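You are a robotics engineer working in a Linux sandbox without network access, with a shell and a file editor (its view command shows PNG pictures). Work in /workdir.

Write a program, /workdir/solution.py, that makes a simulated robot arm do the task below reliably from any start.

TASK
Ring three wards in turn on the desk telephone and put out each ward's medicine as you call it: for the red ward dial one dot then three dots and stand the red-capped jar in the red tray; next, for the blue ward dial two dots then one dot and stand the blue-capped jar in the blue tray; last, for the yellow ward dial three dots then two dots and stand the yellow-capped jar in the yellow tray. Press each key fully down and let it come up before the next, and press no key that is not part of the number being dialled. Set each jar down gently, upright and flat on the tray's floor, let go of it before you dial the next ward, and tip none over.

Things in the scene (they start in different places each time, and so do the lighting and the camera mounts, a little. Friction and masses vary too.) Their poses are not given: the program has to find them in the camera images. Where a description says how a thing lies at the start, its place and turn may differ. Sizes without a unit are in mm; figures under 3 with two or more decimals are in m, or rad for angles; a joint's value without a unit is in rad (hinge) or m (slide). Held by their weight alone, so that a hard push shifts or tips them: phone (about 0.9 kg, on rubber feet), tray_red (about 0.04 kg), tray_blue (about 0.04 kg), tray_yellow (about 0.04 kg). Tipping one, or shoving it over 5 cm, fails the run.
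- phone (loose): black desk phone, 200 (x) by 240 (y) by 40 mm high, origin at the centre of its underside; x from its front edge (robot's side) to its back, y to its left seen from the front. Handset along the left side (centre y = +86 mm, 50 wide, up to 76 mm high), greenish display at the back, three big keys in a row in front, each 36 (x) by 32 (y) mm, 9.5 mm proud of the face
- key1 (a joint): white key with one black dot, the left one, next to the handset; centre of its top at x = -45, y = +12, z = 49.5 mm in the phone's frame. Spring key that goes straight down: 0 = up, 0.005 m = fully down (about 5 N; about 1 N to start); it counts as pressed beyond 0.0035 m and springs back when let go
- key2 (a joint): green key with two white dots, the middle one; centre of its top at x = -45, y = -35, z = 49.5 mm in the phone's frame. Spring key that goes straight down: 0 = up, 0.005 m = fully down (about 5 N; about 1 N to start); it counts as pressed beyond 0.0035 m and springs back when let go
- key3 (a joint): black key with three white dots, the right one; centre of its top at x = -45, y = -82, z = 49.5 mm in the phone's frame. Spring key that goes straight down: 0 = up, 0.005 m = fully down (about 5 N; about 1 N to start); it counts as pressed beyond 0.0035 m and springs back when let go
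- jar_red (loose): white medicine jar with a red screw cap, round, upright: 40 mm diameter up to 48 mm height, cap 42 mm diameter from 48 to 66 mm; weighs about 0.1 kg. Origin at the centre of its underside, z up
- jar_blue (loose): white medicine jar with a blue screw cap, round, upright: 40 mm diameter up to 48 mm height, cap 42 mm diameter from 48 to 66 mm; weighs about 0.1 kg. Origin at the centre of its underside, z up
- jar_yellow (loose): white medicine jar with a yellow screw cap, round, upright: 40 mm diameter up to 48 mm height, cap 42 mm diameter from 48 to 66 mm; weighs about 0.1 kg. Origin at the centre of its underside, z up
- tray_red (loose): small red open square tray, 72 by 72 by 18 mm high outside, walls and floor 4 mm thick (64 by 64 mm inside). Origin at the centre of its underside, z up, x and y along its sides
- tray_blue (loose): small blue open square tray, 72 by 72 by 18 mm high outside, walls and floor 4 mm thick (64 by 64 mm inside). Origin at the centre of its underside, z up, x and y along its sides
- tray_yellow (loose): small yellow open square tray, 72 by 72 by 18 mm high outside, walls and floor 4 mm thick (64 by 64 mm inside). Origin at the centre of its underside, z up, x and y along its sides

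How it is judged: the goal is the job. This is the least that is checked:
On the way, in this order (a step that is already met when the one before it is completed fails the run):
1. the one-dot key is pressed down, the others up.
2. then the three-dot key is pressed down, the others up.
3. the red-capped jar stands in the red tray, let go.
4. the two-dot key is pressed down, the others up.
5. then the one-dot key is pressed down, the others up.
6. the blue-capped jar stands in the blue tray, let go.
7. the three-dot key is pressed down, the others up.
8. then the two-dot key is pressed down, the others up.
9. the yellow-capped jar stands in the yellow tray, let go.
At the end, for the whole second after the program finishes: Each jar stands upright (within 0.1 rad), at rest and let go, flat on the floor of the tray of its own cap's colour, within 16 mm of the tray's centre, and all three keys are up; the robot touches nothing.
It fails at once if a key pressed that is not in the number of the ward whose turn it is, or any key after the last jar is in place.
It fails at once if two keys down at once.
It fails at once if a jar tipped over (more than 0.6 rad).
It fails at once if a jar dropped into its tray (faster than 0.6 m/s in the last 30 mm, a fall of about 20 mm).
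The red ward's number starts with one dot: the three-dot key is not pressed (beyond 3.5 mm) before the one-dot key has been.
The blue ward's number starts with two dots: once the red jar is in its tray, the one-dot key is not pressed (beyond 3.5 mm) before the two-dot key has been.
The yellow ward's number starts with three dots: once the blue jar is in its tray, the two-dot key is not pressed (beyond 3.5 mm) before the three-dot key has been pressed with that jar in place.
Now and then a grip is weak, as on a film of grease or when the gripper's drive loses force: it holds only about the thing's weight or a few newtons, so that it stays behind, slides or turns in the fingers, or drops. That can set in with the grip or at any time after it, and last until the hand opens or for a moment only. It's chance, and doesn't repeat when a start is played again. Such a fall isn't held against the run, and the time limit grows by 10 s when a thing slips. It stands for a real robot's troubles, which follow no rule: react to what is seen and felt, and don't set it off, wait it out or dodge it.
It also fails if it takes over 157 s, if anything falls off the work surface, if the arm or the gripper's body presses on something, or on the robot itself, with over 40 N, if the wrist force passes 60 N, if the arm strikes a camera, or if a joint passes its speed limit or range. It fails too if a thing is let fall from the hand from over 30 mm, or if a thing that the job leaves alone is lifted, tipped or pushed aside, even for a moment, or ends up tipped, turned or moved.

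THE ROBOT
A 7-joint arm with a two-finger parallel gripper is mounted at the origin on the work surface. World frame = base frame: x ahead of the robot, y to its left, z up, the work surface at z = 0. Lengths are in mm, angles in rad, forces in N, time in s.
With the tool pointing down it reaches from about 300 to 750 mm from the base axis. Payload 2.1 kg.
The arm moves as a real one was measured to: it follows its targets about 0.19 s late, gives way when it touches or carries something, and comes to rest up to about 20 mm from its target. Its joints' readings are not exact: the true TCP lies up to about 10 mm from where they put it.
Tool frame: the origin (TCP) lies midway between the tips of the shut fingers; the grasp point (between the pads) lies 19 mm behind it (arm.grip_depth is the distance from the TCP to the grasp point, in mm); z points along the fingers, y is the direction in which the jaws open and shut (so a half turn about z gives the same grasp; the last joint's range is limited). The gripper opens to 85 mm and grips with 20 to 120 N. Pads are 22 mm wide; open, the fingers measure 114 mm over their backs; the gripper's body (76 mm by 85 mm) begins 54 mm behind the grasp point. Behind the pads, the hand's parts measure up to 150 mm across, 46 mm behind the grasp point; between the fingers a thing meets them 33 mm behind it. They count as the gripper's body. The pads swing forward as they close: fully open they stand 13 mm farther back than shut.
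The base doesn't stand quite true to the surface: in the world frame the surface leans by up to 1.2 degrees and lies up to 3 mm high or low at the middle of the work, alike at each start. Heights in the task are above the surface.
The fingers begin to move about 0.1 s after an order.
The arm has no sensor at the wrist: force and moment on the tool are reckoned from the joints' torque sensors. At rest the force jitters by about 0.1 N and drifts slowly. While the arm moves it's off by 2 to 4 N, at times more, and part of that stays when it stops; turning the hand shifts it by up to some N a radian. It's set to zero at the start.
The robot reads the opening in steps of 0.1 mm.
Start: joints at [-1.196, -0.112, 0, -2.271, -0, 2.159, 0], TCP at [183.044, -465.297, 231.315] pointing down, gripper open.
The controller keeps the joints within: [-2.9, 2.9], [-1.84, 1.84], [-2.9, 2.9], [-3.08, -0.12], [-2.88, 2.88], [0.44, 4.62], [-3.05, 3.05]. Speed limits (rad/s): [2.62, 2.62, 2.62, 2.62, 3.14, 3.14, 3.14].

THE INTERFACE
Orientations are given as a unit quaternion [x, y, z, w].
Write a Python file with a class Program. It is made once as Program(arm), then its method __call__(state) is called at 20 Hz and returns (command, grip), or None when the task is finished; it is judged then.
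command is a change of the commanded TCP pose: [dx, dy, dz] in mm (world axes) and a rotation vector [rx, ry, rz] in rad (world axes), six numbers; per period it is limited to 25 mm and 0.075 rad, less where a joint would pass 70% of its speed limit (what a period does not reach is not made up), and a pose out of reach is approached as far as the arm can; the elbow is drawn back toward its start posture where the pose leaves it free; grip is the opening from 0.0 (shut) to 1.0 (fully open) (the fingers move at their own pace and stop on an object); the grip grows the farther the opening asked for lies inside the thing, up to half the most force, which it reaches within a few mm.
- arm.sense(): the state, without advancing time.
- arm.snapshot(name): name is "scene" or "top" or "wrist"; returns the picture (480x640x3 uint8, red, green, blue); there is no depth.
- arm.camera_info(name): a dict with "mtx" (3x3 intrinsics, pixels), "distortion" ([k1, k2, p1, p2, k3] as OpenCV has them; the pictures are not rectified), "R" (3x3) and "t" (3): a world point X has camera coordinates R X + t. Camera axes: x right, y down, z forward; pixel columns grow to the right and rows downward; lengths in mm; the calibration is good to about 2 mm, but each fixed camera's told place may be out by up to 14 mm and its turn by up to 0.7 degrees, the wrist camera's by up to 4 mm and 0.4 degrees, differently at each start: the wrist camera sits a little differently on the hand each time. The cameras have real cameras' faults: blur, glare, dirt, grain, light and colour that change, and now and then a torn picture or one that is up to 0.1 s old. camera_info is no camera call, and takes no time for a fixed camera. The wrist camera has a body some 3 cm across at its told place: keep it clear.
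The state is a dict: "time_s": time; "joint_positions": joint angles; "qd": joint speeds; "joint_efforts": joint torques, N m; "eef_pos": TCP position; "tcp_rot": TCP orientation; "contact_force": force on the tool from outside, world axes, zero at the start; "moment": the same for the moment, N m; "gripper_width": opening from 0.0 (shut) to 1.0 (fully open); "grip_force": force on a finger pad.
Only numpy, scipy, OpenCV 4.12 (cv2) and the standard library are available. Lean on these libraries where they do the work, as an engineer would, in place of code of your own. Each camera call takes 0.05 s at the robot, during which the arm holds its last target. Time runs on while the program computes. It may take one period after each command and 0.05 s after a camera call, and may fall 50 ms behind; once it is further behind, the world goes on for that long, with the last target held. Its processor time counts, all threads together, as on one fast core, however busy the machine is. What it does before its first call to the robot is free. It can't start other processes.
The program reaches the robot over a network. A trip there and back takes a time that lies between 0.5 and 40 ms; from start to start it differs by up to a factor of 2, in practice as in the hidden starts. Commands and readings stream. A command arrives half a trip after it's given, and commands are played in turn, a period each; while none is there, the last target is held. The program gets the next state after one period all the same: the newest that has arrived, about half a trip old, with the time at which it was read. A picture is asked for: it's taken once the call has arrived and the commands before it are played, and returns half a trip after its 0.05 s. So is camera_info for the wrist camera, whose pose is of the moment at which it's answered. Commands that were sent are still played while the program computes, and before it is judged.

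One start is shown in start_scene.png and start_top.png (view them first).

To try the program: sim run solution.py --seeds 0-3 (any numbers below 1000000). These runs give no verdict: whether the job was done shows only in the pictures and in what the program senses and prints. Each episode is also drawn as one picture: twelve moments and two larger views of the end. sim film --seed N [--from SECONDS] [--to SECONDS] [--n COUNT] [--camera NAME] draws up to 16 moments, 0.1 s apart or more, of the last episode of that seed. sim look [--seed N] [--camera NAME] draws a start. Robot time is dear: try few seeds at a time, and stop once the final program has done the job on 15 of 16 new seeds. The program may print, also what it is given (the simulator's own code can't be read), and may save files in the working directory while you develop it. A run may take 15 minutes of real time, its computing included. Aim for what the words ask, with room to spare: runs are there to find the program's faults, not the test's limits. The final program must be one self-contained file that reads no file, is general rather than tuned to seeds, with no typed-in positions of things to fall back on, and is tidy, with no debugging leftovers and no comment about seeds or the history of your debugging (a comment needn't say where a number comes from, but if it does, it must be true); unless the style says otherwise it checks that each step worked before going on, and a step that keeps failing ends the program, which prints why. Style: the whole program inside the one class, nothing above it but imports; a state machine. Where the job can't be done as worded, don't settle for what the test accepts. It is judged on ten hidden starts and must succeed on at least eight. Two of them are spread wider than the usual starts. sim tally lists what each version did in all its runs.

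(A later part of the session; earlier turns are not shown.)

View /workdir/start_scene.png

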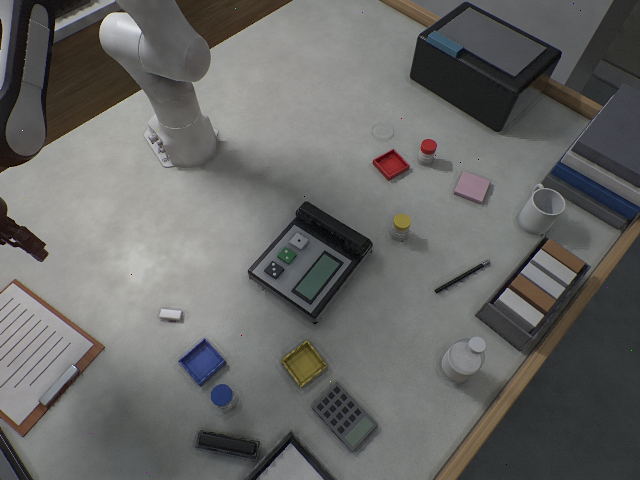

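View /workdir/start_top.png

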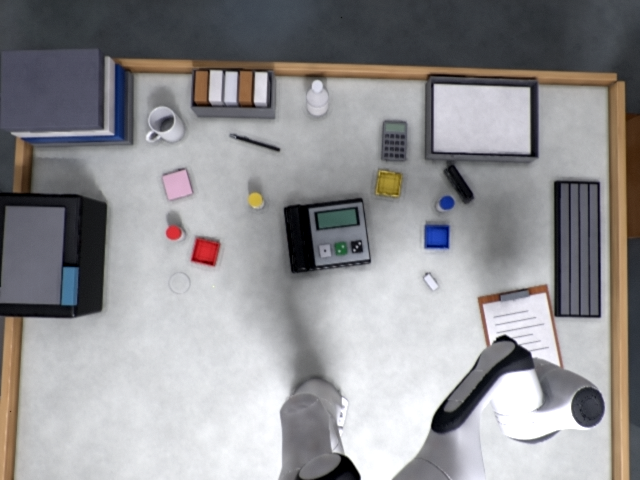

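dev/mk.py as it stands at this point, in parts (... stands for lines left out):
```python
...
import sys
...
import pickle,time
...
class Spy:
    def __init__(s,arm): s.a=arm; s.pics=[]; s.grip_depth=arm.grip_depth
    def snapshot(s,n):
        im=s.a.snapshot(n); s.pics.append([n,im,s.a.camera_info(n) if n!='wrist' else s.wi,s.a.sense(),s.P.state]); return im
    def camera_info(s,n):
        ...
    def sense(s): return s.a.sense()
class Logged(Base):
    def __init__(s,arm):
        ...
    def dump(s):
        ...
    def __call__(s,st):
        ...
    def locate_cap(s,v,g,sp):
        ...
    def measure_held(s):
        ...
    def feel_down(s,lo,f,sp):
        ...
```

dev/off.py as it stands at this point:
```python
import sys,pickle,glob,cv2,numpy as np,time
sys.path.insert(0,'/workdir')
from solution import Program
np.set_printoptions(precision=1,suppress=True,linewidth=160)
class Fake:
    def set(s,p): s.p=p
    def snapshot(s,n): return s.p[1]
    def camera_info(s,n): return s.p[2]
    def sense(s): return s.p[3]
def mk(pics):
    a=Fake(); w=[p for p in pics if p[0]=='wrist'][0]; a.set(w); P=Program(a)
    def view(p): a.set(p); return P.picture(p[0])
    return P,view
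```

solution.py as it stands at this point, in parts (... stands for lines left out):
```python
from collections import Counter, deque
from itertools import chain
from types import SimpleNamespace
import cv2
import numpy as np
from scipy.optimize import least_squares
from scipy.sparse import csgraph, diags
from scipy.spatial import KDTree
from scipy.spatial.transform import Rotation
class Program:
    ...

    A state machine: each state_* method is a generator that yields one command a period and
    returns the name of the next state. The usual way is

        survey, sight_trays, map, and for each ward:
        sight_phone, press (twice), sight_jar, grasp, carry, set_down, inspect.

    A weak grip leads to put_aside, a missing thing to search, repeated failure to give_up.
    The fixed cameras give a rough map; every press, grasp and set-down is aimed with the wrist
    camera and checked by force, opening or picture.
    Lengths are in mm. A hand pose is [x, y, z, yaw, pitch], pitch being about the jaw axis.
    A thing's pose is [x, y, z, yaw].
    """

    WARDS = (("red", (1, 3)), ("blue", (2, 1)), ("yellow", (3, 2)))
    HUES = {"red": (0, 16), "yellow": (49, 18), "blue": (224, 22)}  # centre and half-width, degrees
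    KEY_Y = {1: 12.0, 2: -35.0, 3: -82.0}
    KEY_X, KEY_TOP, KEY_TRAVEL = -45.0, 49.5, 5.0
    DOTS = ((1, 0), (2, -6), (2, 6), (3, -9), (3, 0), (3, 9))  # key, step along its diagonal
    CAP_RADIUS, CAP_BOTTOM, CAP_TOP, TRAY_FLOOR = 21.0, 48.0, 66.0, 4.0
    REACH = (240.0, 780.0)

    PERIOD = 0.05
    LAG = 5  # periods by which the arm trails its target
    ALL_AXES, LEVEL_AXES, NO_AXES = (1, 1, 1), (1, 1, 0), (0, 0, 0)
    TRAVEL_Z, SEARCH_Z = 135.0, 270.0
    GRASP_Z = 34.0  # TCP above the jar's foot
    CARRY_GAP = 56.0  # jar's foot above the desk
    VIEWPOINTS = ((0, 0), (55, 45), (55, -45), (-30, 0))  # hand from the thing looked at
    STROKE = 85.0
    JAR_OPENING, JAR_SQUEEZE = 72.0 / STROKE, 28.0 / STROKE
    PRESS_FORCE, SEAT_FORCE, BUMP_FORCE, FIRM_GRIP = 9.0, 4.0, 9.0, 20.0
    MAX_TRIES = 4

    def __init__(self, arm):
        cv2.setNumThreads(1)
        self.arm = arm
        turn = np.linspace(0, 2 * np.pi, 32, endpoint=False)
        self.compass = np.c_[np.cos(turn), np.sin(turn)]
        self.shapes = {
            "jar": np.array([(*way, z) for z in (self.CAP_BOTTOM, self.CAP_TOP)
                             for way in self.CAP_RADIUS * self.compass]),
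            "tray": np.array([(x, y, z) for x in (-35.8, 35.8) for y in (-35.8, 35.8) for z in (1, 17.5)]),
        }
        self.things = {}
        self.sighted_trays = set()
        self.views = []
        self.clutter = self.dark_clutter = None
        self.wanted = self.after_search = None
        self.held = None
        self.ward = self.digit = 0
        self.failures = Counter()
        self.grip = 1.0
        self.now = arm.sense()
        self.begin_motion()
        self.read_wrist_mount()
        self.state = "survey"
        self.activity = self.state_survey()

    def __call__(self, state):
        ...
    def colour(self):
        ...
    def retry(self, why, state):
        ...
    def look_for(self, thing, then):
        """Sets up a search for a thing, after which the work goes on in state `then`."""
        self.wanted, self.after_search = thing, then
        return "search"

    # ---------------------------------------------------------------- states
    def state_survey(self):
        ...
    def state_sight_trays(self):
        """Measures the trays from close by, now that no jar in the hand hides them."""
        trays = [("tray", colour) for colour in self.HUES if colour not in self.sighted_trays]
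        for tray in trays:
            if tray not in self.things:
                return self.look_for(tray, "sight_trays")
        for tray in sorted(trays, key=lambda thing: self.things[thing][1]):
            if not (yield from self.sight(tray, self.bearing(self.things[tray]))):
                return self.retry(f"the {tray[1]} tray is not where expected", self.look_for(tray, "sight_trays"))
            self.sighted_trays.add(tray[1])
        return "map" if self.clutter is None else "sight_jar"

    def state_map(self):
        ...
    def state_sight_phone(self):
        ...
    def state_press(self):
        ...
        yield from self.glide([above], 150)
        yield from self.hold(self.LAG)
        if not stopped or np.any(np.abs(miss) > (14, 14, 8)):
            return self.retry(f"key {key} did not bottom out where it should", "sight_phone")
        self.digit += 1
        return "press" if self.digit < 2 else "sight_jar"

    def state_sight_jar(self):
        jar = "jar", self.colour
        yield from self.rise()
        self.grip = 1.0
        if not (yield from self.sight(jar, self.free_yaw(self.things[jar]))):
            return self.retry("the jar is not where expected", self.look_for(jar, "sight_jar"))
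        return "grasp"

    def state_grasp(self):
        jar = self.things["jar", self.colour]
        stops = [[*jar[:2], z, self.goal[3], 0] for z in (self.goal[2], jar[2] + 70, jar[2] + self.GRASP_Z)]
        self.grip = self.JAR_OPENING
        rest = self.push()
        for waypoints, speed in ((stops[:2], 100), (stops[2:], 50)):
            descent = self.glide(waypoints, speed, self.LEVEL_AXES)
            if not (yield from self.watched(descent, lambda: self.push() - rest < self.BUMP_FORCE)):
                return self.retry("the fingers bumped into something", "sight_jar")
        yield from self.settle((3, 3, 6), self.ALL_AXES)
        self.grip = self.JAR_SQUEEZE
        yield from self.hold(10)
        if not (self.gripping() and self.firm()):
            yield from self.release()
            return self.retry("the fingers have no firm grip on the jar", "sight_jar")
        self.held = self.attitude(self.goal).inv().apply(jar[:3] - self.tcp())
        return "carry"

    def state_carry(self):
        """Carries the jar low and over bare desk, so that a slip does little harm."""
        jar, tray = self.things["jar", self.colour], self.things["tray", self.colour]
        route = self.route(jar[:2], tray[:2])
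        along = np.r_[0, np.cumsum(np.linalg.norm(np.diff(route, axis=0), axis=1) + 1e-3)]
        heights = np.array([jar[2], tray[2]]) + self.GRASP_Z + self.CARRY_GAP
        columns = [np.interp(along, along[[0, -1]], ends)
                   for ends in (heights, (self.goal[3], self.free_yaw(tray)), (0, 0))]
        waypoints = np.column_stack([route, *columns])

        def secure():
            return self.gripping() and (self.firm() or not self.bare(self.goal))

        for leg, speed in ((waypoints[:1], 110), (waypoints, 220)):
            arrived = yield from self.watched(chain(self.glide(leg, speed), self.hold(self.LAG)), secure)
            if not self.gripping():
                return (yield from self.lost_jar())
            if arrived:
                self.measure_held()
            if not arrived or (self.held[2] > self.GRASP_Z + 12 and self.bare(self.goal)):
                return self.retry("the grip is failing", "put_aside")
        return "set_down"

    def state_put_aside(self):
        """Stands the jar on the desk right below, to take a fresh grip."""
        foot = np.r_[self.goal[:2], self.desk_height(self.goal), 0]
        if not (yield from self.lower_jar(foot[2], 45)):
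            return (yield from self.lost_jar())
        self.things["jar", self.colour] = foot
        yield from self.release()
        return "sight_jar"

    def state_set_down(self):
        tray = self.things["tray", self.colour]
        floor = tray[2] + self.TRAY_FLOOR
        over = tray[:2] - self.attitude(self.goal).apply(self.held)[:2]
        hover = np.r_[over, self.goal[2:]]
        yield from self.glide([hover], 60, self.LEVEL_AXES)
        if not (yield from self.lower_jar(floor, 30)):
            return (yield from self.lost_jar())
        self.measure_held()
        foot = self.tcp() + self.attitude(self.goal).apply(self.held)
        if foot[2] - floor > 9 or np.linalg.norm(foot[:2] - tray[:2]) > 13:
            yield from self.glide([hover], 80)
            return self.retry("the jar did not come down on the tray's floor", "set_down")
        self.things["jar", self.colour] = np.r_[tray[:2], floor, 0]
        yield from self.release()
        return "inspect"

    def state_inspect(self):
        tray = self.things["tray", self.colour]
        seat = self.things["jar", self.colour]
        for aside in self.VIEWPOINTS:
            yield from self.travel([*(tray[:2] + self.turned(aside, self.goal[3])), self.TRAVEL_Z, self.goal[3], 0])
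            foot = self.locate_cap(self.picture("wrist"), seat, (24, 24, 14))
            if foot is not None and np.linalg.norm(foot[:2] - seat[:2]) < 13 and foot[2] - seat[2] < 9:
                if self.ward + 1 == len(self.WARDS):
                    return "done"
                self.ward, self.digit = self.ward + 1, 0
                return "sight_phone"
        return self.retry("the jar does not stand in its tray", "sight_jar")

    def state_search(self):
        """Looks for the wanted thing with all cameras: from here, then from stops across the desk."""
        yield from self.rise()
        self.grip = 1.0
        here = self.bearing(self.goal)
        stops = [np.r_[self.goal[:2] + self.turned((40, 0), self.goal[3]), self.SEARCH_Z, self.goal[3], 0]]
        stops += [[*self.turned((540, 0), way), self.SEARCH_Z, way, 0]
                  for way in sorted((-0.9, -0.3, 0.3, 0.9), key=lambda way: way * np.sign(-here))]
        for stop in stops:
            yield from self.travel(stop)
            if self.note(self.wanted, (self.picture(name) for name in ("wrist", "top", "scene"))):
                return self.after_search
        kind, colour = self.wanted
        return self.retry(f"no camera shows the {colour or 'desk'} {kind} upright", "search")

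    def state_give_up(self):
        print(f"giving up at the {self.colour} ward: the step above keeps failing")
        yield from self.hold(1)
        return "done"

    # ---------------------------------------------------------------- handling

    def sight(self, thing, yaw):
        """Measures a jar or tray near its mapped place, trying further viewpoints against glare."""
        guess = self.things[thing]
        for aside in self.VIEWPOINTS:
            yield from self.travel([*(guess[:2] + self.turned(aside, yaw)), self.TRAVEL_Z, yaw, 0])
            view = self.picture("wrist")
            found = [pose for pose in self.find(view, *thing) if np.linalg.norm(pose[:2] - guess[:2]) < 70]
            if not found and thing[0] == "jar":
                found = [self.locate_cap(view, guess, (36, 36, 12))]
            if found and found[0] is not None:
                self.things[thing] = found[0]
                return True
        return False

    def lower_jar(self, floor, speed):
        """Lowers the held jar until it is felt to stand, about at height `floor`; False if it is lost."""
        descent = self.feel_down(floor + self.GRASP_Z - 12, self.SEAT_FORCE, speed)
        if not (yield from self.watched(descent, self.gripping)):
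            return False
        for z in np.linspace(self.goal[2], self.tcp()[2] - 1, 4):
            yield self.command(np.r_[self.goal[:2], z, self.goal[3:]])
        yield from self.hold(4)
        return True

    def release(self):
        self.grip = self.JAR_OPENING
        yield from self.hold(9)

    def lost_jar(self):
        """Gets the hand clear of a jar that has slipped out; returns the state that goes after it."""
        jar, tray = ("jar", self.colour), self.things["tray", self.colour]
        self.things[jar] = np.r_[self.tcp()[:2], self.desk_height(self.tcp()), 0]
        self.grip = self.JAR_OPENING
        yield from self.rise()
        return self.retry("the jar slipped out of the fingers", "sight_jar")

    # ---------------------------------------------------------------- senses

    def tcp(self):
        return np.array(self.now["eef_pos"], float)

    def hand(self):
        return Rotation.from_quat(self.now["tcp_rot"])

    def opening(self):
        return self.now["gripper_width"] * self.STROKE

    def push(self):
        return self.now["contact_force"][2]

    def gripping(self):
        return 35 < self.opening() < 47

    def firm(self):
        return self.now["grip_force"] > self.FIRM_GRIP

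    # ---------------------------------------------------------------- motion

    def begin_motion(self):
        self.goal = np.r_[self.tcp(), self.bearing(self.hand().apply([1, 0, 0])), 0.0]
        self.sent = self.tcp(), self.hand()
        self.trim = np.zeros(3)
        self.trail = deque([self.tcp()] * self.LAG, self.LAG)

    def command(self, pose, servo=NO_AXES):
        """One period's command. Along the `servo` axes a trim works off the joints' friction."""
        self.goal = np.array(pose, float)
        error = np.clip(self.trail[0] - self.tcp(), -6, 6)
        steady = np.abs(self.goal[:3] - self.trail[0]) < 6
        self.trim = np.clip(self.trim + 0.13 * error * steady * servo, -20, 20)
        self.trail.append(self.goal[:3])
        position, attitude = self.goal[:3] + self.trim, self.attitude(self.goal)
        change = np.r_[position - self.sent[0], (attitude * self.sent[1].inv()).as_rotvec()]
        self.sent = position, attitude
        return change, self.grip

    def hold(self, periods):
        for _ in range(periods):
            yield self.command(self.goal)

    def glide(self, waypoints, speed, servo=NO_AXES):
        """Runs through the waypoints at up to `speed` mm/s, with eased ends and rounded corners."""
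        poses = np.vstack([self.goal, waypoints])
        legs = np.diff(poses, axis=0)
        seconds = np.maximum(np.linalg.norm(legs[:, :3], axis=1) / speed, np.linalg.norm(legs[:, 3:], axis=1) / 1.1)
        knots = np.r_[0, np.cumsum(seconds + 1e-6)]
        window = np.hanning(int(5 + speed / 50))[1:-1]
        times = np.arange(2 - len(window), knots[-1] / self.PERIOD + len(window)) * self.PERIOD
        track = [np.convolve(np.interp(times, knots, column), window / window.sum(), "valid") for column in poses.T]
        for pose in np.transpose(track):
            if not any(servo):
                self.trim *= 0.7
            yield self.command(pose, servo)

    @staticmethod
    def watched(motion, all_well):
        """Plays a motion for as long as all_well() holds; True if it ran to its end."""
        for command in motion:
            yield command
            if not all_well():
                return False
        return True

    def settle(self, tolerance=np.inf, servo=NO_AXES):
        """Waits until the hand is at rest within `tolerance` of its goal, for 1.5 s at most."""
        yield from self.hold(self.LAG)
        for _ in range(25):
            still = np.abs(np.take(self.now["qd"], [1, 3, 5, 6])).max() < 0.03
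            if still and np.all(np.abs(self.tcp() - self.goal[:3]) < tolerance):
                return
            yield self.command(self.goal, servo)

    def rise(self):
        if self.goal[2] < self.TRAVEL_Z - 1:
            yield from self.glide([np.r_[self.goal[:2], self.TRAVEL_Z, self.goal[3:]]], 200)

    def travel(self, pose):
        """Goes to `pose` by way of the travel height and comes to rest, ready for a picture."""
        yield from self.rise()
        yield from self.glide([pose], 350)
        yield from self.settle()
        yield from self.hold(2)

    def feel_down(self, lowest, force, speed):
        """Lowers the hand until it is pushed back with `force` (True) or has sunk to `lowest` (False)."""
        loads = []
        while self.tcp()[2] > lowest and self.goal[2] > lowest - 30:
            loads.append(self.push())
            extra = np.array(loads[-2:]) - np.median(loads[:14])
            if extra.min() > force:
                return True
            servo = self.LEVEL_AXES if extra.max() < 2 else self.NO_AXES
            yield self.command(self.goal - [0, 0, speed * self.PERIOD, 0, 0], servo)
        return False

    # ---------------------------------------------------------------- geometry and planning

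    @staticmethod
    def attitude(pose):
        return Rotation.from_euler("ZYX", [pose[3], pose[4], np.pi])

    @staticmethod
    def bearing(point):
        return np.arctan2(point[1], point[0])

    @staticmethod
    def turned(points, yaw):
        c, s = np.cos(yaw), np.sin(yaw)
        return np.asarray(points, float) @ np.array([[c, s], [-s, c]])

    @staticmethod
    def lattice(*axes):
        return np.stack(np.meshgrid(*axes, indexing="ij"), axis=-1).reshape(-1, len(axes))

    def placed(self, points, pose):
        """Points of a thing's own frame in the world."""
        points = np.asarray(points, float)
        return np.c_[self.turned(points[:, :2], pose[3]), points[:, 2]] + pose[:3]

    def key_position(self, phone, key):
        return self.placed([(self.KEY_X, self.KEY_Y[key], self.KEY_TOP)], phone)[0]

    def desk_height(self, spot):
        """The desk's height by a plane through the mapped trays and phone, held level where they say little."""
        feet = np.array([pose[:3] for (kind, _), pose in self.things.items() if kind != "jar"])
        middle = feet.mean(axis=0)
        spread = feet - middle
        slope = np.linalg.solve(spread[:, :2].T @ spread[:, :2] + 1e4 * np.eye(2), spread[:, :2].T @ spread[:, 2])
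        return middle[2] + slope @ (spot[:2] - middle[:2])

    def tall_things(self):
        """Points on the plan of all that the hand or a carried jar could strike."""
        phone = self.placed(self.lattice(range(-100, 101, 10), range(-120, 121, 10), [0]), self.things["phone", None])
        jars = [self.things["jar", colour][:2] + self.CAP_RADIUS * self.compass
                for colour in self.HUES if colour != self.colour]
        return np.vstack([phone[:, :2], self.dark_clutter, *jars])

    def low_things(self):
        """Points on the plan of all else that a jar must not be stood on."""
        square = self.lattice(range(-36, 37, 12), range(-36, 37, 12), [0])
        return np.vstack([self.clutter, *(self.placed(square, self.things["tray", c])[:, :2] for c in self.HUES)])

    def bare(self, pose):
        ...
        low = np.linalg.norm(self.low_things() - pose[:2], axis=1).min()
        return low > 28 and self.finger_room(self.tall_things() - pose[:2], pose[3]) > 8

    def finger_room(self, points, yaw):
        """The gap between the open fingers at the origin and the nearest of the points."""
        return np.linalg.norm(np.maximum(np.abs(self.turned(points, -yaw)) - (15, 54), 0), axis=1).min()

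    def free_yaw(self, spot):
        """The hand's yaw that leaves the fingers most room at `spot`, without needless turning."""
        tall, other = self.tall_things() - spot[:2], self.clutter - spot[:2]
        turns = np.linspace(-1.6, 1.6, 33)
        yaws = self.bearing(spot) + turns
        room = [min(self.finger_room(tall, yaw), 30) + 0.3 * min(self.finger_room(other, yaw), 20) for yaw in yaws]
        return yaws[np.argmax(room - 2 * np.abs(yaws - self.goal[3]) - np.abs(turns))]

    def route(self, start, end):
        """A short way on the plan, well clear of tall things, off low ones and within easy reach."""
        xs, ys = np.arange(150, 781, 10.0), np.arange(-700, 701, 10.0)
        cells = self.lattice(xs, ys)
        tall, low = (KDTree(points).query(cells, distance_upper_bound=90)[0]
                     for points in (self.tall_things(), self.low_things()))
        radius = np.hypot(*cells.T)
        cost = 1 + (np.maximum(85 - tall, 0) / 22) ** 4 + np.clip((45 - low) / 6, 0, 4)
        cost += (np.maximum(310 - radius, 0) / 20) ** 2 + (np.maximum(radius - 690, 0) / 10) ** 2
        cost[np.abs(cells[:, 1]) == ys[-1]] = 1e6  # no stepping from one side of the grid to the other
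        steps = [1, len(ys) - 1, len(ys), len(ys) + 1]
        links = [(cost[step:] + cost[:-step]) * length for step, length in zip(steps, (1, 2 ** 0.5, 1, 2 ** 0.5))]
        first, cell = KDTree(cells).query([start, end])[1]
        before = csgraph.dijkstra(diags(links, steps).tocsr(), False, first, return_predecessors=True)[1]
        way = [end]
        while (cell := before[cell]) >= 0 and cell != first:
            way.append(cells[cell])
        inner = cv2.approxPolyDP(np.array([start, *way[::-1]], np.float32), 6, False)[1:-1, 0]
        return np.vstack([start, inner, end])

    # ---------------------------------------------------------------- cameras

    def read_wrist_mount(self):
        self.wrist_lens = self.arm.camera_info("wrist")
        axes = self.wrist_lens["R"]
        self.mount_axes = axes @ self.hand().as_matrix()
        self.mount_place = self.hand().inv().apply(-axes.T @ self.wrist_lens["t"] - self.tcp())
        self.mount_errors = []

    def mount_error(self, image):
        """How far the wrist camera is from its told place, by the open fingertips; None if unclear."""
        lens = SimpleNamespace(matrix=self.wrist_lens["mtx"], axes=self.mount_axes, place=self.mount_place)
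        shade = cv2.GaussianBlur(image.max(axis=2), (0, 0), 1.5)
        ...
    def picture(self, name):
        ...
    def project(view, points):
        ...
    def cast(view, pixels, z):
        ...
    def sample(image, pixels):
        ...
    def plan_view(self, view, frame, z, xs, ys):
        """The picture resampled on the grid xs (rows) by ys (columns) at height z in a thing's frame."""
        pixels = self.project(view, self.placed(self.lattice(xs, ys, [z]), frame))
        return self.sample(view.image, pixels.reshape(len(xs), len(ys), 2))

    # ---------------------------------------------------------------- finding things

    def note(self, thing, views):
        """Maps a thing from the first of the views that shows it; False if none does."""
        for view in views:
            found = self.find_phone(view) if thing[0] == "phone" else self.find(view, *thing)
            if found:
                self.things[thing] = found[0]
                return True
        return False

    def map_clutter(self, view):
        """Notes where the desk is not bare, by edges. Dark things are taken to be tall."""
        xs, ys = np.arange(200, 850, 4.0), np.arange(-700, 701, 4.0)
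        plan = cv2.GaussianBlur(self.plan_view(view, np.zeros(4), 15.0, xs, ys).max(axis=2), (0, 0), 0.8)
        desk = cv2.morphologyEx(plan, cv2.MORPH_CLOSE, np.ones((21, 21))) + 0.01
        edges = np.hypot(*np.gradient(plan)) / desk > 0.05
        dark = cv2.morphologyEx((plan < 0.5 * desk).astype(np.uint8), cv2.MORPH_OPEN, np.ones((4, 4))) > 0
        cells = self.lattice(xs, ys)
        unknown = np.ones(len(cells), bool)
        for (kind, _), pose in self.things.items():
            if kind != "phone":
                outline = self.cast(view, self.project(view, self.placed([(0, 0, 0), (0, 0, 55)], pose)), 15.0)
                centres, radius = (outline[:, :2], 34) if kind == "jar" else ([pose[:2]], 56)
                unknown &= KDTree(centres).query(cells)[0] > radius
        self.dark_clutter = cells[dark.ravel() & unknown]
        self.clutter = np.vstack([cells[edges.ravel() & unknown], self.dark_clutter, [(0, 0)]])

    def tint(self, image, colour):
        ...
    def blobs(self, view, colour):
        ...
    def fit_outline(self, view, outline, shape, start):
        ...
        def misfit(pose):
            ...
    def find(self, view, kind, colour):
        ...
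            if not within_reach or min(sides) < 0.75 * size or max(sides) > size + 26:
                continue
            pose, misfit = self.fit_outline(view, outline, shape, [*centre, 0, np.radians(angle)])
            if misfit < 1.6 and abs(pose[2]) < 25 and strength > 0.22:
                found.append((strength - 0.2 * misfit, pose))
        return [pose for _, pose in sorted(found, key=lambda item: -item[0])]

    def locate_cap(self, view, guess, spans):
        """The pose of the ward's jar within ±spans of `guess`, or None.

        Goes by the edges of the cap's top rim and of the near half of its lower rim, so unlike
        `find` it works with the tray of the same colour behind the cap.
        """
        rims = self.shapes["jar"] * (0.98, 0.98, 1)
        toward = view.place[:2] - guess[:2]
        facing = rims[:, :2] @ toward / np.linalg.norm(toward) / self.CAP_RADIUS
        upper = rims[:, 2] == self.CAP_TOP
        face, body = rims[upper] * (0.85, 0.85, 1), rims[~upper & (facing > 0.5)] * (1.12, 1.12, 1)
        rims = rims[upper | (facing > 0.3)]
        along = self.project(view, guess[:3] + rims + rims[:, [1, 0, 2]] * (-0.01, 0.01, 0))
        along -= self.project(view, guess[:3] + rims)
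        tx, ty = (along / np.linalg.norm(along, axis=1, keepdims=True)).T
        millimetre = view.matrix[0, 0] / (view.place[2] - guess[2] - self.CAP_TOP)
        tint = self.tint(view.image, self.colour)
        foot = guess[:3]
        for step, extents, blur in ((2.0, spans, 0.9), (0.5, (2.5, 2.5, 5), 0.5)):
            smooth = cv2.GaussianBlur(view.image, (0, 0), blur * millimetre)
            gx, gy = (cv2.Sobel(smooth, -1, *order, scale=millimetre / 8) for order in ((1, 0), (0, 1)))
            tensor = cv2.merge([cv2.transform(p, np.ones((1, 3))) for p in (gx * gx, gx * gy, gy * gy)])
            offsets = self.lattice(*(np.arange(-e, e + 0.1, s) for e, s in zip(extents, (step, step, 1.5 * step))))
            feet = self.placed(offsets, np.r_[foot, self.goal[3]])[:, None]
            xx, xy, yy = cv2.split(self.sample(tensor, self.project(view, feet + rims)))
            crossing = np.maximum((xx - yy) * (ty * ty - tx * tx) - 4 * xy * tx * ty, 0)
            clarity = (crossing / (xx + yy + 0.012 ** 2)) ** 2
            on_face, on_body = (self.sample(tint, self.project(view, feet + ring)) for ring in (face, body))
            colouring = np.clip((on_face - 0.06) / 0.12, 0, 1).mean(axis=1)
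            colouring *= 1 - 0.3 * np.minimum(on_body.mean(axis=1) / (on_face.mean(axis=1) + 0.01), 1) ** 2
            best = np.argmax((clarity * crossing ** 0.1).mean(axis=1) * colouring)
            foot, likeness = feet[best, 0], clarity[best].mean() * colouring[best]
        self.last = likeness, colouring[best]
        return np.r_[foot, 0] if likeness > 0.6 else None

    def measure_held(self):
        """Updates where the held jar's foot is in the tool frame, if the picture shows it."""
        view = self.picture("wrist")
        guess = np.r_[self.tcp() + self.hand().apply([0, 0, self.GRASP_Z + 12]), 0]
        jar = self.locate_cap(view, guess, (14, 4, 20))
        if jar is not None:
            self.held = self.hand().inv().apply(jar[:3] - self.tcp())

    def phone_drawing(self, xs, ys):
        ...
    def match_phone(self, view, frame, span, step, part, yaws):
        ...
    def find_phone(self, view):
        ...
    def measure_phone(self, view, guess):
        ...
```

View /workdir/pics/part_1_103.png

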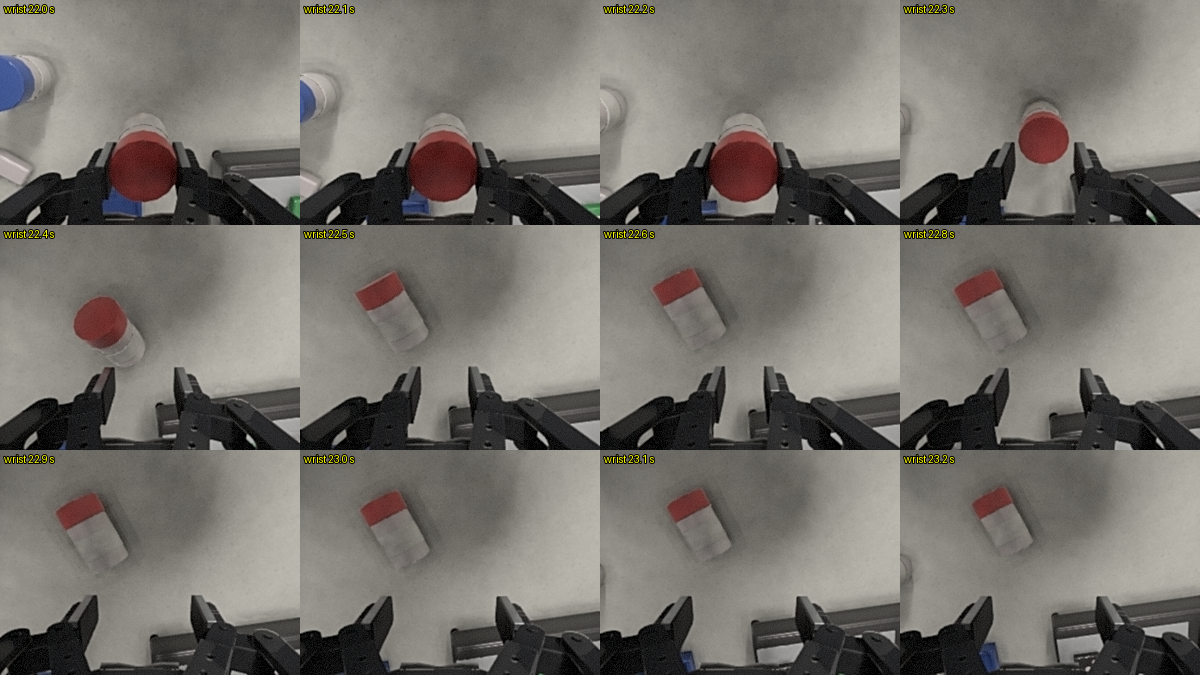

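```bash
cd /workdir; python3 - <<'E'
s=open('solution.py').read()
def between(a,b,new):
    global s
    i=s.index(a); j=s.index(b,i); s=s[:i]+new+s[j:]
def rep(a,b):
    global s
    assert s.count(a)==1,(a,s.count(a)); s=s.replace(a,b)
rep('''    A weak grip leads to put_aside, a missing thing to search, repeated failure to give_up.
''','''    A weak grip leads to put_aside; a jar that has fallen over to sight_fallen, move_fallen and
    stand_up; a missing thing to search; a step that keeps failing to give_up.
''')
rep("    A thing's pose is [x, y, z, yaw].","    A thing's pose is [x, y, z, yaw]; a fallen jar's is the desk under its middle and its cap's heading.")
rep('"red": (0, 16)','"red": (358, 13)')
rep("    CARRY_GAP = 56.0","    FALLEN_GRASP_Z, FALLEN_MIDDLE = 11.0, 36.0  # TCP above the desk; from the foot along the axis\n    CARRY_GAP = 56.0")
rep("        self.sighted_trays = set()\n","        self.unsure_trays = set(self.HUES)\n        self.false_leads = []\n")
rep("        self.held = None\n","        self.held = self.bench = None\n")
rep('''        self.wanted, self.after_search = thing, then
''','''        self.wanted, self.after_search = thing, then
        if thing in self.things:
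            self.false_leads.append(self.things[thing][:2])
''')
rep("for colour in self.HUES if colour not in self.sighted_trays]","for colour in self.HUES if colour in self.unsure_trays]")
rep("self.sight(tray, self.bearing(self.things[tray]))","self.sight_tray(tray[1])")
rep('''            self.sighted_trays.add(tray[1])
        return "map" if self.clutter is None else "sight_jar"
''','''        return "map"
''')
between("    def state_sight_jar(self):","    def state_inspect(self):",'''    def state_sight_jar(self):
        jar = "jar", self.colour
        guess = self.things[jar]
        may_have_fallen = any(ward == self.ward for ward, _ in self.failures)
        yield from self.rise()
        self.grip = 1.0
        yaw = self.free_yaw(guess)
        for aside in self.VIEWPOINTS:
            view = yield from self.look_at(guess, yaw, aside)
            found = self.nearby(self.find(view, *jar), guess, 160)
            if found is None:
                found = self.locate_cap(view, guess, (36, 36, 12))
            if found is not None:
                self.things[jar] = found
                if np.linalg.norm(found[:2] - guess[:2]) > 30:
                    return self.retry("the jar has moved", "sight_jar")
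                if self.colour in self.unsure_trays:
                    return "recheck_tray"
                return "grasp"
            fallen = self.nearby(self.find_fallen(view), guess, 200) if may_have_fallen else None
            if fallen is not None:
                self.things[jar] = fallen
                return "sight_fallen"
        return self.retry("the jar is not where expected", self.look_for(jar, "sight_jar"))

    def state_recheck_tray(self):
        """Measures a tray again that a falling jar may have pushed, unless the jar stands in it."""
        jar, tray = self.things["jar", self.colour], self.things["tray", self.colour]
        if np.linalg.norm(jar[:2] - tray[:2]) > 30:
            yield from self.sight_tray(self.colour)
        self.unsure_trays.discard(self.colour)
        return "sight_jar"

    def state_grasp(self):
        jar = self.things["jar", self.colour]
        self.grip = self.JAR_OPENING
        if not (yield from self.reach([*jar[:2], jar[2] + self.GRASP_Z, self.goal[3], 0])):
            return self.retry("the fingers bumped into something", "sight_jar")
        if not (yield from self.close_on_jar()):
            return self.retry("the fingers have no firm grip on the jar", "sight_jar")
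        self.held = self.hand().inv().apply(jar[:3] - self.tcp())
        return "carry"

    def state_carry(self):
        """Carries the jar low and over bare desk, so that a slip does little harm."""
        tray = self.things["tray", self.colour]
        waypoints = self.way(self.things["jar", self.colour], tray, self.GRASP_Z + self.CARRY_GAP, self.free_yaw(tray))

        def secure():
            return self.gripping() and (self.firm() or not self.bare(self.goal))

        for leg, speed in ((waypoints[:1], 110), (waypoints, 220)):
            arrived = yield from self.watched(chain(self.glide(leg, speed), self.hold(self.LAG)), secure)
            if not self.gripping():
                return (yield from self.lost_jar())
            if arrived:
                self.measure_held()
            if not arrived or (self.held[2] > self.GRASP_Z + 12 and self.bare(self.goal)):
                return self.retry("the grip is failing", "put_aside")
        return "set_down"

    def state_put_aside(self):
        """Stands the jar on the desk right below, to take a fresh grip."""
        foot = self.on_desk(self.goal)
        yield from self.lower_jar(foot[2] + self.GRASP_Z, 45)
        if not self.gripping():
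            return (yield from self.lost_jar())
        self.things["jar", self.colour] = foot
        yield from self.release()
        return "sight_jar"

    def state_set_down(self):
        tray = self.things["tray", self.colour]
        floor = tray[2] + self.TRAY_FLOOR
        hover = np.r_[tray[:2] - self.attitude(self.goal).apply(self.held)[:2], self.goal[2:]]
        yield from self.glide([hover], 60, self.LEVEL_AXES)
        yield from self.lower_jar(floor + self.GRASP_Z, 30)
        if not self.gripping():
            return (yield from self.lost_jar())
        self.measure_held()
        foot = self.tcp() + self.hand().apply(self.held)
        if foot[2] - floor > 9 or np.linalg.norm(foot[:2] - tray[:2]) > 13:
            yield from self.glide([hover], 80)
            yield from self.hold(self.LAG)
            return self.retry("the jar did not come down on the tray's floor", "set_down")
        self.things["jar", self.colour] = np.r_[tray[:2], floor, 0]
        yield from self.release()
        return "inspect"

''')
between("    def state_inspect(self):","    # ---------------------------------------------------------------- senses",'''    def state_inspect(self):
        seat = self.things["jar", self.colour]
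        for aside in self.VIEWPOINTS:
            view = yield from self.look_at(seat, self.goal[3], aside)
            foot = self.locate_cap(view, seat, (24, 24, 15))
            if foot is not None and np.linalg.norm(foot[:2] - seat[:2]) < 13 and foot[2] - seat[2] < 8:
                if self.ward + 1 == len(self.WARDS):
                    return "done"
                self.ward, self.digit = self.ward + 1, 0
                return "sight_phone"
        return self.retry("the jar does not stand in its tray", "sight_jar")

    def state_sight_fallen(self):
        """Measures a jar that lies on its side, and picks a place with room to stand it up."""
        guess = self.things["jar", self.colour]
        for aside in ((65, 0), (65, 35), (65, -35)):
            view = yield from self.look_at(guess, self.yaw_along(guess), aside)
            jar = self.measure_fallen(view, guess)
            if jar is not None:
                self.things["jar", self.colour] = jar
                self.doubt_trays_near(jar)
                self.bench = self.choose_bench(jar)
                return "stand_up" if np.array_equal(self.bench, jar) else "move_fallen"
        return self.retry("the fallen jar cannot be made out", self.look_for(("jar", self.colour), "sight_jar"))

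    def state_move_fallen(self):
        """Lays the fallen jar down on the chosen place."""
        jar = self.things["jar", self.colour]
        self.grip = self.FALLEN_OPENING
        yield from self.reach([*jar[:2], jar[2] + self.FALLEN_GRASP_Z, self.yaw_along(jar), 0])
        if not (yield from self.close_on_jar()):
            return self.retry("the fingers have no firm grip on the fallen jar", "sight_jar")
        waypoints = self.way(jar, self.bench, 100, self.yaw_along(self.bench))
        haul = chain(self.glide(waypoints[:1], 110), self.glide(waypoints, 220), self.hold(self.LAG),
                     self.lower_jar(self.bench[2] + self.FALLEN_GRASP_Z, 45))
        if not (yield from self.watched(haul, self.gripping)):
            return (yield from self.lost_jar())
        self.things["jar", self.colour] = self.bench
        yield from self.release()
        return self.retry("the fallen jar had to be moved to a clear place", "sight_fallen")

    def state_stand_up(self):
        """Grips the fallen jar leaning over its cap, turns it a quarter turn and stands it on the desk."""
        jar = self.things["jar", self.colour]
        yaw = self.yaw_along(jar)
        lean = np.sign(np.cos(yaw - jar[3])) * np.pi / 4
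        depth = self.CAP_RADIUS - self.FALLEN_GRASP_Z
        spot = jar[:2] - self.turned((depth, 0), jar[3])
        self.grip = self.JAR_OPENING
        yield from self.glide([[*spot, self.TRAVEL_Z, yaw, lean]], 200)
        yield from self.reach([*spot, jar[2] + self.FALLEN_GRASP_Z, yaw, lean])
        if not (yield from self.close_on_jar()):
            yield from self.back_off()
            return self.retry("the fingers have no firm grip on the fallen jar", "sight_jar")
        aloft = jar[2] + 75
        turn = chain(self.glide([[*spot, aloft, yaw, lean]], 110), self.glide([[*spot, aloft, yaw, -lean]], 110),
                     self.settle(), self.lower_jar(jar[2] + self.FALLEN_MIDDLE - depth, 30))
        if not (yield from self.watched(turn, self.gripping)):
            return (yield from self.lost_jar())
        self.things["jar", self.colour] = self.on_desk(spot - self.turned((depth, 0), jar[3]))
        yield from self.release()
        yield from self.back_off()
        return self.retry("the fallen jar had to be stood up", "sight_jar")

    def state_search(self):
        """Looks for the wanted thing with all cameras: from here, then from stops across the desk."""
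        yield from self.rise()
        self.grip = 1.0
        here = self.bearing(self.goal)
        stops = [np.r_[self.goal[:2], self.SEARCH_Z, self.goal[3], 0]]
        stops += [[*self.turned((520, 0), way), self.SEARCH_Z, way, 0]
                  for way in sorted((-0.9, -0.3, 0.3, 0.9), key=lambda way: way * np.sign(-here))]
        for stop in stops:
            yield from self.travel(stop)
            if self.note(self.wanted, (self.picture(name) for name in ("wrist", "top", "scene"))):
                return self.after_search
        self.false_leads.clear()
        kind, colour = self.wanted
        return self.retry(f"no camera shows the {colour or 'desk'} {kind}", "search")

    def state_give_up(self):
        print(f"giving up at the {self.colour} ward: the step above keeps failing")
        yield from self.rise()
        yield from self.hold(self.LAG)
        return "done"

    # ---------------------------------------------------------------- handling

    def look_at(self, spot, yaw, aside):
        """Takes a wrist picture with the hand above `spot`, moved `aside` in its own axes."""
        yield from self.travel([*(spot[:2] + self.turned(aside, yaw)), self.TRAVEL_Z, yaw, 0])
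        return self.picture("wrist")

    def sight_tray(self, colour):
        """Measures a tray near its mapped place, trying further viewpoints against glare."""
        guess = self.things["tray", colour]
        for aside in self.VIEWPOINTS:
            view = yield from self.look_at(guess, self.bearing(guess), aside)
            found = self.nearby(self.find(view, "tray", colour), guess, 70)
            if found is not None:
                self.things["tray", colour] = found
                self.unsure_trays.discard(colour)
                return True
        return False

    def reach(self, pose):
        """Moves over `pose` and down to it, slowly at the end; False if the fingers bump on the way."""
        over, near = (np.r_[pose[:2], z, pose[3:]] for z in (self.goal[2], pose[2] + 36))
        yield from self.glide([over], 200, self.LEVEL_AXES)
        rest = self.push()
        descent = chain(self.glide([near], 100, self.LEVEL_AXES), self.glide([pose], 50, self.LEVEL_AXES),
                        self.settle((3, 3, 5), self.ALL_AXES))
        if (yield from self.watched(descent, lambda: self.push() - rest < self.BUMP_FORCE)):
            return True
        yield from self.ease_off()
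        return False

    def close_on_jar(self):
        """Closes the fingers; opens them again and returns False unless they hold a jar firmly."""
        self.grip = self.JAR_SQUEEZE
        yield from self.hold(10)
        if self.gripping() and self.firm():
            return True
        yield from self.release()
        return False

    def lower_jar(self, height, speed):
        """Lowers the held jar until it is felt to touch, which is due with the TCP at `height`."""
        yield from self.watched(self.feel_down(height - 12, self.SEAT_FORCE, speed), self.gripping)
        if self.gripping():
            yield from self.ease_off()

    def ease_off(self):
        """Takes the load off the fingers, so that the hand does not lurch when they move."""
        for z in np.linspace(self.goal[2], self.tcp()[2] - 1, 4):
            yield self.command(np.r_[self.goal[:2], z, self.goal[3:]])
        yield from self.hold(4)

    def release(self):
        self.grip = self.JAR_OPENING
        yield from self.hold(9)

    def back_off(self):
        """Draws a leaning hand back along its fingers and straightens it at travel height."""
        clear = self.goal[:3] + self.attitude(self.goal).apply([0, 0, -70])
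        yield from self.glide([np.r_[clear, self.goal[3:]]], 100)
        yield from self.rise()
        yield from self.glide([np.r_[self.goal[:4], 0]], 200)

    def lost_jar(self):
        """Gets the hand clear of a jar that has slipped out; returns the state that goes after it."""
        self.things["jar", self.colour] = self.on_desk(self.tcp())
        self.doubt_trays_near(self.tcp())
        self.grip = self.JAR_OPENING
        yield from self.rise()
        return self.retry("the jar slipped out of the fingers", "sight_jar")

    def doubt_trays_near(self, spot):
        self.unsure_trays |= {c for c in self.HUES if np.linalg.norm(self.things["tray", c][:2] - spot[:2]) < 110}

''')
rep("JAR_OPENING, JAR_SQUEEZE = 72.0 / STROKE, 28.0 / STROKE","JAR_OPENING, FALLEN_OPENING, JAR_SQUEEZE = 72.0 / STROKE, 58.0 / STROKE, 28.0 / STROKE")
between("    def desk_height(self","    def low_things",'''    @staticmethod
    def nearby(poses, spot, distance):
        return next((pose for pose in poses if np.linalg.norm(pose[:2] - spot[:2]) < distance), None)

    def on_desk(self, spot, yaw=0.0):
        """The pose on the desk below `spot`, by a plane through the mapped trays and phone."""
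        feet = np.array([pose[:3] for (kind, _), pose in self.things.items() if kind != "jar"])
        middle = feet.mean(axis=0)
        spread = feet - middle
        slope = np.linalg.solve(spread[:, :2].T @ spread[:, :2] + 1e4 * np.eye(2), spread[:, :2].T @ spread[:, 2])
        return np.r_[spot[:2], middle[2] + slope @ (spot[:2] - middle[:2]), yaw]

    def known_things(self):
        """Points on the plan of the phone and the other wards' jars."""
        phone = self.placed(self.lattice(range(-100, 101, 10), range(-120, 121, 10), [0]), self.things["phone", None])
        jars = [self.things["jar", colour][:2] + self.CAP_RADIUS * self.compass
                for colour in self.HUES if colour != self.colour]
        return np.vstack([phone[:, :2], *jars])

    def tall_things(self):
        """Points on the plan of all that the hand or a carried jar could strike."""
        return np.vstack([self.known_things(), self.dark_clutter])

''')
between("    def free_yaw(self","    def route(self",'''    def free_yaw(self, spot):
        """The hand's yaw that leaves the fingers most room at `spot`, without needless turning."""
        turns = np.linspace(-1.6, 1.6, 33)
        yaws = self.bearing(spot) + turns
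        merit = -2 * np.abs(yaws - self.goal[3]) - np.abs(turns)
        for points, weight in ((self.known_things(), 1.0), (self.tall_things(), 0.7), (self.clutter, 0.2)):
            merit += weight * np.minimum([self.finger_room(points - spot[:2], yaw) for yaw in yaws], 28)
        return yaws[np.argmax(merit)]

    def yaw_along(self, jar):
        """The hand's yaw along a fallen jar, whichever way round suits the last joint."""
        return self.bearing(jar) + (jar[3] - self.bearing(jar) + np.pi / 2) % np.pi - np.pi / 2

    def choose_bench(self, jar):
        """The nearest pose for the fallen jar, its own if possible, at which the hand can lean both ways."""
        polar = self.lattice(np.arange(380, 561, 30), np.arange(-1.3, 1.31, 0.07), (-0.7, 0, 0.7, 1.4))
        spots = np.vstack([jar[:2], polar[:, :1] * np.c_[np.cos(polar[:, 1]), np.sin(polar[:, 1])]])
        headings = np.r_[jar[3], polar[:, 1] + polar[:, 2]]
        axes = np.c_[np.cos(headings), np.sin(headings)]
        sweep = spots[:, None] + axes[:, None] * np.linspace(-200, 200, 17)[:, None]
        wrist = np.linalg.norm(sweep[:, [0, -1]], axis=2)
        shortfall = np.maximum(95 - KDTree(self.tall_things()).query(sweep)[0].min(axis=1), 0)
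        shortfall += np.maximum(55 - KDTree(self.low_things()).query(sweep[:, 7:10])[0].min(axis=1), 0)
        shortfall += np.maximum(np.abs(wrist - 490).max(axis=1) - 150, 0)
        shortfall[0] -= 20
        best = np.argmin(20 * shortfall + np.linalg.norm(spots - jar[:2], axis=1))
        return self.on_desk(spots[best], headings[best]) if best else jar

    def way(self, start, end, height, yaw):
        """Hand poses along the route between two things' poses, `height` above them, turning to `yaw`."""
        route = self.route(start[:2], end[:2])
        along = np.r_[0, np.cumsum(np.linalg.norm(np.diff(route, axis=0), axis=1) + 1e-3)]
        ends = (start[2] + height, end[2] + height), (self.goal[3], yaw), (0, 0)
        return np.column_stack([route, *(np.interp(along, along[[0, -1]], pair) for pair in ends)])

''')
rep("xs, ys = np.arange(150, 781, 10.0), np.arange(-700, 701, 10.0)","xs, ys = np.arange(80, 781, 10.0), np.arange(-700, 701, 10.0)")
rep("xs, ys = np.arange(200, 850, 4.0), np.arange(-700, 701, 4.0)","xs, ys = np.arange(60, 850, 4.0), np.arange(-760, 761, 4.0)")
rep("desk = cv2.morphologyEx(plan, cv2.MORPH_CLOSE, np.ones((21, 21))) + 0.01","desk = np.maximum(cv2.morphologyEx(plan, cv2.MORPH_CLOSE, np.ones((21, 21))), 0.6)")
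rep("        unknown = np.ones(len(cells), bool)\n","        unknown = np.hypot(*cells.T) > self.REACH[0]\n")
between("    def note(self","    def map_clutter",'''    def note(self, thing, views):
        """Maps a thing from the first of the views that shows it; False if none does."""
        for view in views:
            found = self.find_phone(view) if thing[0] == "phone" else self.find(view, *thing)
            if thing == ("jar", self.colour) and view.close:
                found += self.find_fallen(view)
            for pose in found:
                if self.nearby(self.false_leads, pose, 20) is None:
                    self.things[thing] = pose
                    return True
        return False

''')
between("            smooth = cv2.GaussianBlur(view.image","            on_face, on_body",'''            offsets = self.lattice(*(np.arange(-e, e + 0.1, s) for e, s in zip(extents, (step, step, 1.5 * step))))
            feet = self.placed(offsets, np.r_[foot, self.goal[3]])[:, None]
            clarity, contrast = self.edges(view, feet + rims, along, blur)
''')
between("        along = self.project(view, guess[:3] + rims + rims","        tint = self.tint(view.image, self.colour)","        along = rims[:, [1, 0, 2]] * (-1, 1, 0) / self.CAP_RADIUS\n")
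rep("(clarity * crossing ** 0.1)","(clarity * contrast ** 0.2)")
rep("    def locate_cap(self",'''    def edges(self, view, points, along, blur):
        """How clearly (0 to 1) and strongly the picture has edges at rows of points, running `along`."""
        millimetre = view.matrix[0, 0] / (view.place[2] - points[..., 2].max())
        smooth = cv2.GaussianBlur(view.image, (0, 0), blur * millimetre)
        gx, gy = (cv2.Sobel(smooth, -1, *order, scale=millimetre / 8) for order in ((1, 0), (0, 1)))
        tensor = cv2.merge([cv2.transform(product, np.ones((1, 3))) for product in (gx * gx, gx * gy, gy * gy)])
        xx, xy, yy = cv2.split(self.sample(tensor, self.project(view, points)))
        middle = points[len(points) // 2]
        du, dv = np.moveaxis(self.project(view, middle + along) - self.project(view, middle), -1, 0)
        crossing = np.maximum((xx - yy) * (dv * dv - du * du) - 4 * xy * du * dv, 0) / (du * du + dv * dv)
        return (crossing / (xx + yy + 0.012 ** 2)) ** 2, np.sqrt(crossing)

    def locate_cap(self''')
rep("    def measure_held(self):",'''    def find_fallen(self, view):
        """Poses of what looks like the ward's cap lying on its side, heading either way along its axis."""
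        found = []
        for outline, strength in self.blobs(view, self.colour):
            desk = self.on_desk(self.cast(view, outline, self.CAP_RADIUS).mean(axis=0))[2]
            flat = self.cast(view, outline, desk + self.CAP_RADIUS)[:, :2].astype(np.float32)
            centre, sides, angle = cv2.minAreaRect(flat)
            within_reach = self.REACH[0] < np.hypot(*centre) < self.REACH[1]
            if within_reach and strength > 0.3 and 14 < min(sides) < 38 and 37 < max(sides) < 54:
                heading = np.radians(angle + 90 * (sides[0] > sides[1]))
                found.append((abs(max(sides) - 43) - 10 * strength, np.r_[centre, desk, heading]))
        return [pose for _, pose in sorted(found, key=lambda item: item[0])]

    def measure_fallen(self, view, guess):
        """The fallen jar's pose in a picture from straight above, by its cap and its body's sides, or None."""
        cap = self.nearby(self.find_fallen(view), guess, 80)
        if cap is None:
            return None
        cap_middle = (self.CAP_BOTTOM + self.CAP_TOP) / 2
        sides = self.lattice(np.linspace(6, 52, 16) - cap_middle, (-20, 20), [self.CAP_RADIUS])
        turns = self.lattice((0, np.pi), np.arange(-0.3, 0.31, 0.04)).sum(axis=1)
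        poses = [np.r_[cap[:2] + self.turned((0, shift), cap[3]), cap[2], cap[3] + turn]
                 for turn in turns for shift in (-1.5, 0, 1.5)]
        points = np.array([self.placed(sides, pose) for pose in poses])
        along = np.array([[[np.cos(pose[3]), np.sin(pose[3]), 0]] for pose in poses])
        clarity, contrast = self.edges(view, points, along, 0.8)
        best = np.argmax((clarity * contrast ** 0.3).mean(axis=1))
        self.last = clarity[best].mean(), clarity.mean(axis=1).reshape(2, -1).max(axis=1)
        if clarity[best].mean() < 0.5:
            return None
        return np.r_[self.placed([(self.FALLEN_MIDDLE - cap_middle, 0, 0)], poses[best])[0], poses[best][3]]

    def measure_held(self):''')
open('solution.py','w').write(s)
m=open('dev/mk.py').read()
m=m.replace("s.pics.append([n,im,","s.pics.append([n,cv2.imencode('.jpg',im,[1,96])[1],")
open('dev/mk.py','w').write(m)
for f in('dev/pv.py','dev/pv2.py'):
    m=open(f).read().replace("in pics:\n","in [(p[0],p[1] if p[1].ndim==3 else cv2.imdecode(p[1],1),*p[2:]) for p in pics]:\n"); open(f,'w').write(m)
m=open('dev/off.py').read().replace("return s.p[1]","return s.p[1] if s.p[1].ndim==3 else cv2.imdecode(s.p[1],1)"); open('dev/off.py','w').write(m)
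E
cat > dev/v6.py <<'E'
import sys; sys.path.insert(0,'dev')
from off import *
for t in ('2346','2958','6297'):
    l,pics=pickle.load(open(glob.glob(f'data/r_*{t}.pkl')[0],'rb')); P,view=mk(pics); print(t)
    v=view(pics[1])
    for th in [('phone',None)]+[(k,c) for k in ('jar','tray') for c in P.HUES]: P.note(th,[v])
    P.map_clutter(v)
    for p in pics:
        if p[0]=='wrist' and 23.5<p[3]['time_s']<40:
            v=view(p); f=P.find_fallen(v); print(round(p[3]['time_s'],1),P.find(v,'jar','red')[:1],f[:1],end=' ')
            if f:
                m=P.measure_fallen(v,f[0]); t0=time.time(); print(m,np.round(P.last[1]*100),m is not None and P.choose_bench(m),round(time.time()-t0,2),end='')
            print()
E
python3 dev/v6.py; mkdir -p data/old; mv data/r_179921947* data/old; python3 dev/v4.py | tail -9; python3 dev/v5.py | grep "('"
```

```text
2346
24.5 [] [array([465.4, 241.3,   0.3,   2.9])] [445.  245.5   0.3   6.2] [19. 87.] [285.6 294.1   0.4   2.2] 0.02
25.8 [] [array([468.3, 242.5,   0.3,   3. ])] [447.5 245.6   0.3   6.1] [12. 88.] [285.6 294.1   0.4   2.2] 0.02
27.1 [] [array([463.9, 239.8,   0.3,   3. ])] [443.2 243.1   0.3   6.1] [11. 87.] [285.6 294.1   0.4   2.2] 0.02
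28.4 [] [array([465.9, 241.1,   0.3,   2.9])] [445.  243.6   0.3   6.2] [12. 86.] [285.6 294.1   0.4   2.2] 0.02
29.9 [] [array([467.8, 237.7,   0.3,   2.9])] [447.1 241.3   0.3   6.1] [10. 86.] [285.6 294.1   0.4   2.2] 0.02
31.5 [] [array([463. , 239. ,   0.3,   3. ])] [442.3 242.3   0.3   6.1] [12. 88.] [285.6 294.1   0.4   2.2] 0.02
32.8 [] [array([463.7, 238.8,   0.3,   3. ])] [443.  242.4   0.3   6.1] [13. 87.] [285.6 294.1   0.4   2.2] 0.02
34.1 [] [array([460.3, 236.5,   0.3,   3. ])] [439.6 240.    0.3   6.1] [13. 77.] [285.6 294.1   0.4   2.2] 0.02
35.4 [] [array([463.3, 238.8,   0.3,   2.9])] [442.6 241.8   0.3   6.1] [12. 86.] [285.6 294.1   0.4   2.2] 0.02
36.8 [] [array([465.5, 235.2,   0.3,   3. ])] [444.7 238.1   0.3   6.1] [ 8. 85.] [285.6 294.1   0.4   2.2] 0.02
38.2 [] [array([463.2, 238.8,   0.3,   3. ])] [442.4 242.    0.3   6.1] [12. 89.] [285.6 294.1   0.4   2.2] 0.02
39.5 [] [array([463.8, 238.8,   0.3,   3. ])] [443.1 242.2   0.3   6.1] [14. 86.] [285.6 294.1   0.4   2.2] 0.02
2958
26.2 [] [array([501.8, 213.4,   0.1,   2.4])] [485.2 226.3   0.1   5.6] [19. 72.] [423.2 204.4   0.1   1.2] 0.02
27.5 [] [array([501.8, 210.9,   0.1,   2.4])] [486.5 225.3   0.1   5.6] [18. 77.] [423.2 204.4   0.1   1.2] 0.02
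28.8 [] [array([497.6, 213.4,   0.1,   2.5])] [480.9 226.2   0.1   5.6] [26. 77.] [423.2 204.4   0.1   1.2] 0.02
30.1 [] [array([503.9, 212.8,   0.1,   2.5])] [487.3 225.6   0.1   5.6] [19. 72.] [423.2 204.4   0.1   1.2] 0.02
31.5 [] [array([503.5, 210.8,   0.1,   2.5])] [487.1 223.9   0.1   5.6] [18. 79.] [423.2 204.4   0.1   1.2] 0.02
33.4 [] [array([496.7, 213.9,   0.1,   2.5])] [479.6 226.1   0.1   5.7] [30. 73.] [423.2 204.4   0.1   1.2] 0.02
34.7 [] [array([499.5, 213.4,   0.1,   2.5])] [482.9 226.3   0.1   5.6] [21. 84.] [423.2 204.4   0.1   1.2] 0.02
36.0 [] [array([495.8, 212.9,   0.1,   2.5])] [479.  225.6   0.1   5.6] [28. 75.] [423.2 204.4   0.1   1.2] 0.02
37.4 [] [array([496.3, 214.5,   0.1,   2.5])] [478.7 226.    0.1   5.6] [29. 59.] [423.2 204.4   0.1   1.2] 0.02
38.8 [] [array([498.4, 210.5,   0.1,   2.5])] [481.7 223.1   0.1   5.6] [18. 75.] [423.2 204.4   0.1   1.2] 0.02
6297
24.1 [] [array([ 298.4, -195.1,    0.3,    0.2])] [ 319.  -191.1    0.3    3.3] [17. 77.] [379.8  11.4   0.1   1.4] 0.02
25.4 [] [] 
26.7 [] [] 
28.0 [] [array([ 300.9, -194.5,    0.3,    0.2])] [ 321.3 -189.7    0.3    3.3] [18. 69.] [379.8  11.4   0.1   1.4] 0.02
29.4 [] [array([ 297.5, -198.6,    0.3,    0.2])] [ 318.1 -194.8    0.3    3.3] [11. 85.] [379.8  11.4   0.1   1.4] 0.02
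31.3 [] [] 
32.9 [] [] 
34.2 [] [] 
35.4 [] [] 
36.8 [] [] 
38.2 [] [] 
39.7 [] [] 
37 [('tray', 'blue')]
53 [('tray', 'blue')]
Traceback (most recent call last):
  File "/workdir/dev/v4.py", line 25, in <module>
    s=trays[P.colour]+[0,0,4,0]; r=P.locate_cap(v,s,(24,24,14)); R['inspect'].append(P.last[0])
      ~~~~~^^^^^^^^^^
KeyError: 'red'
```

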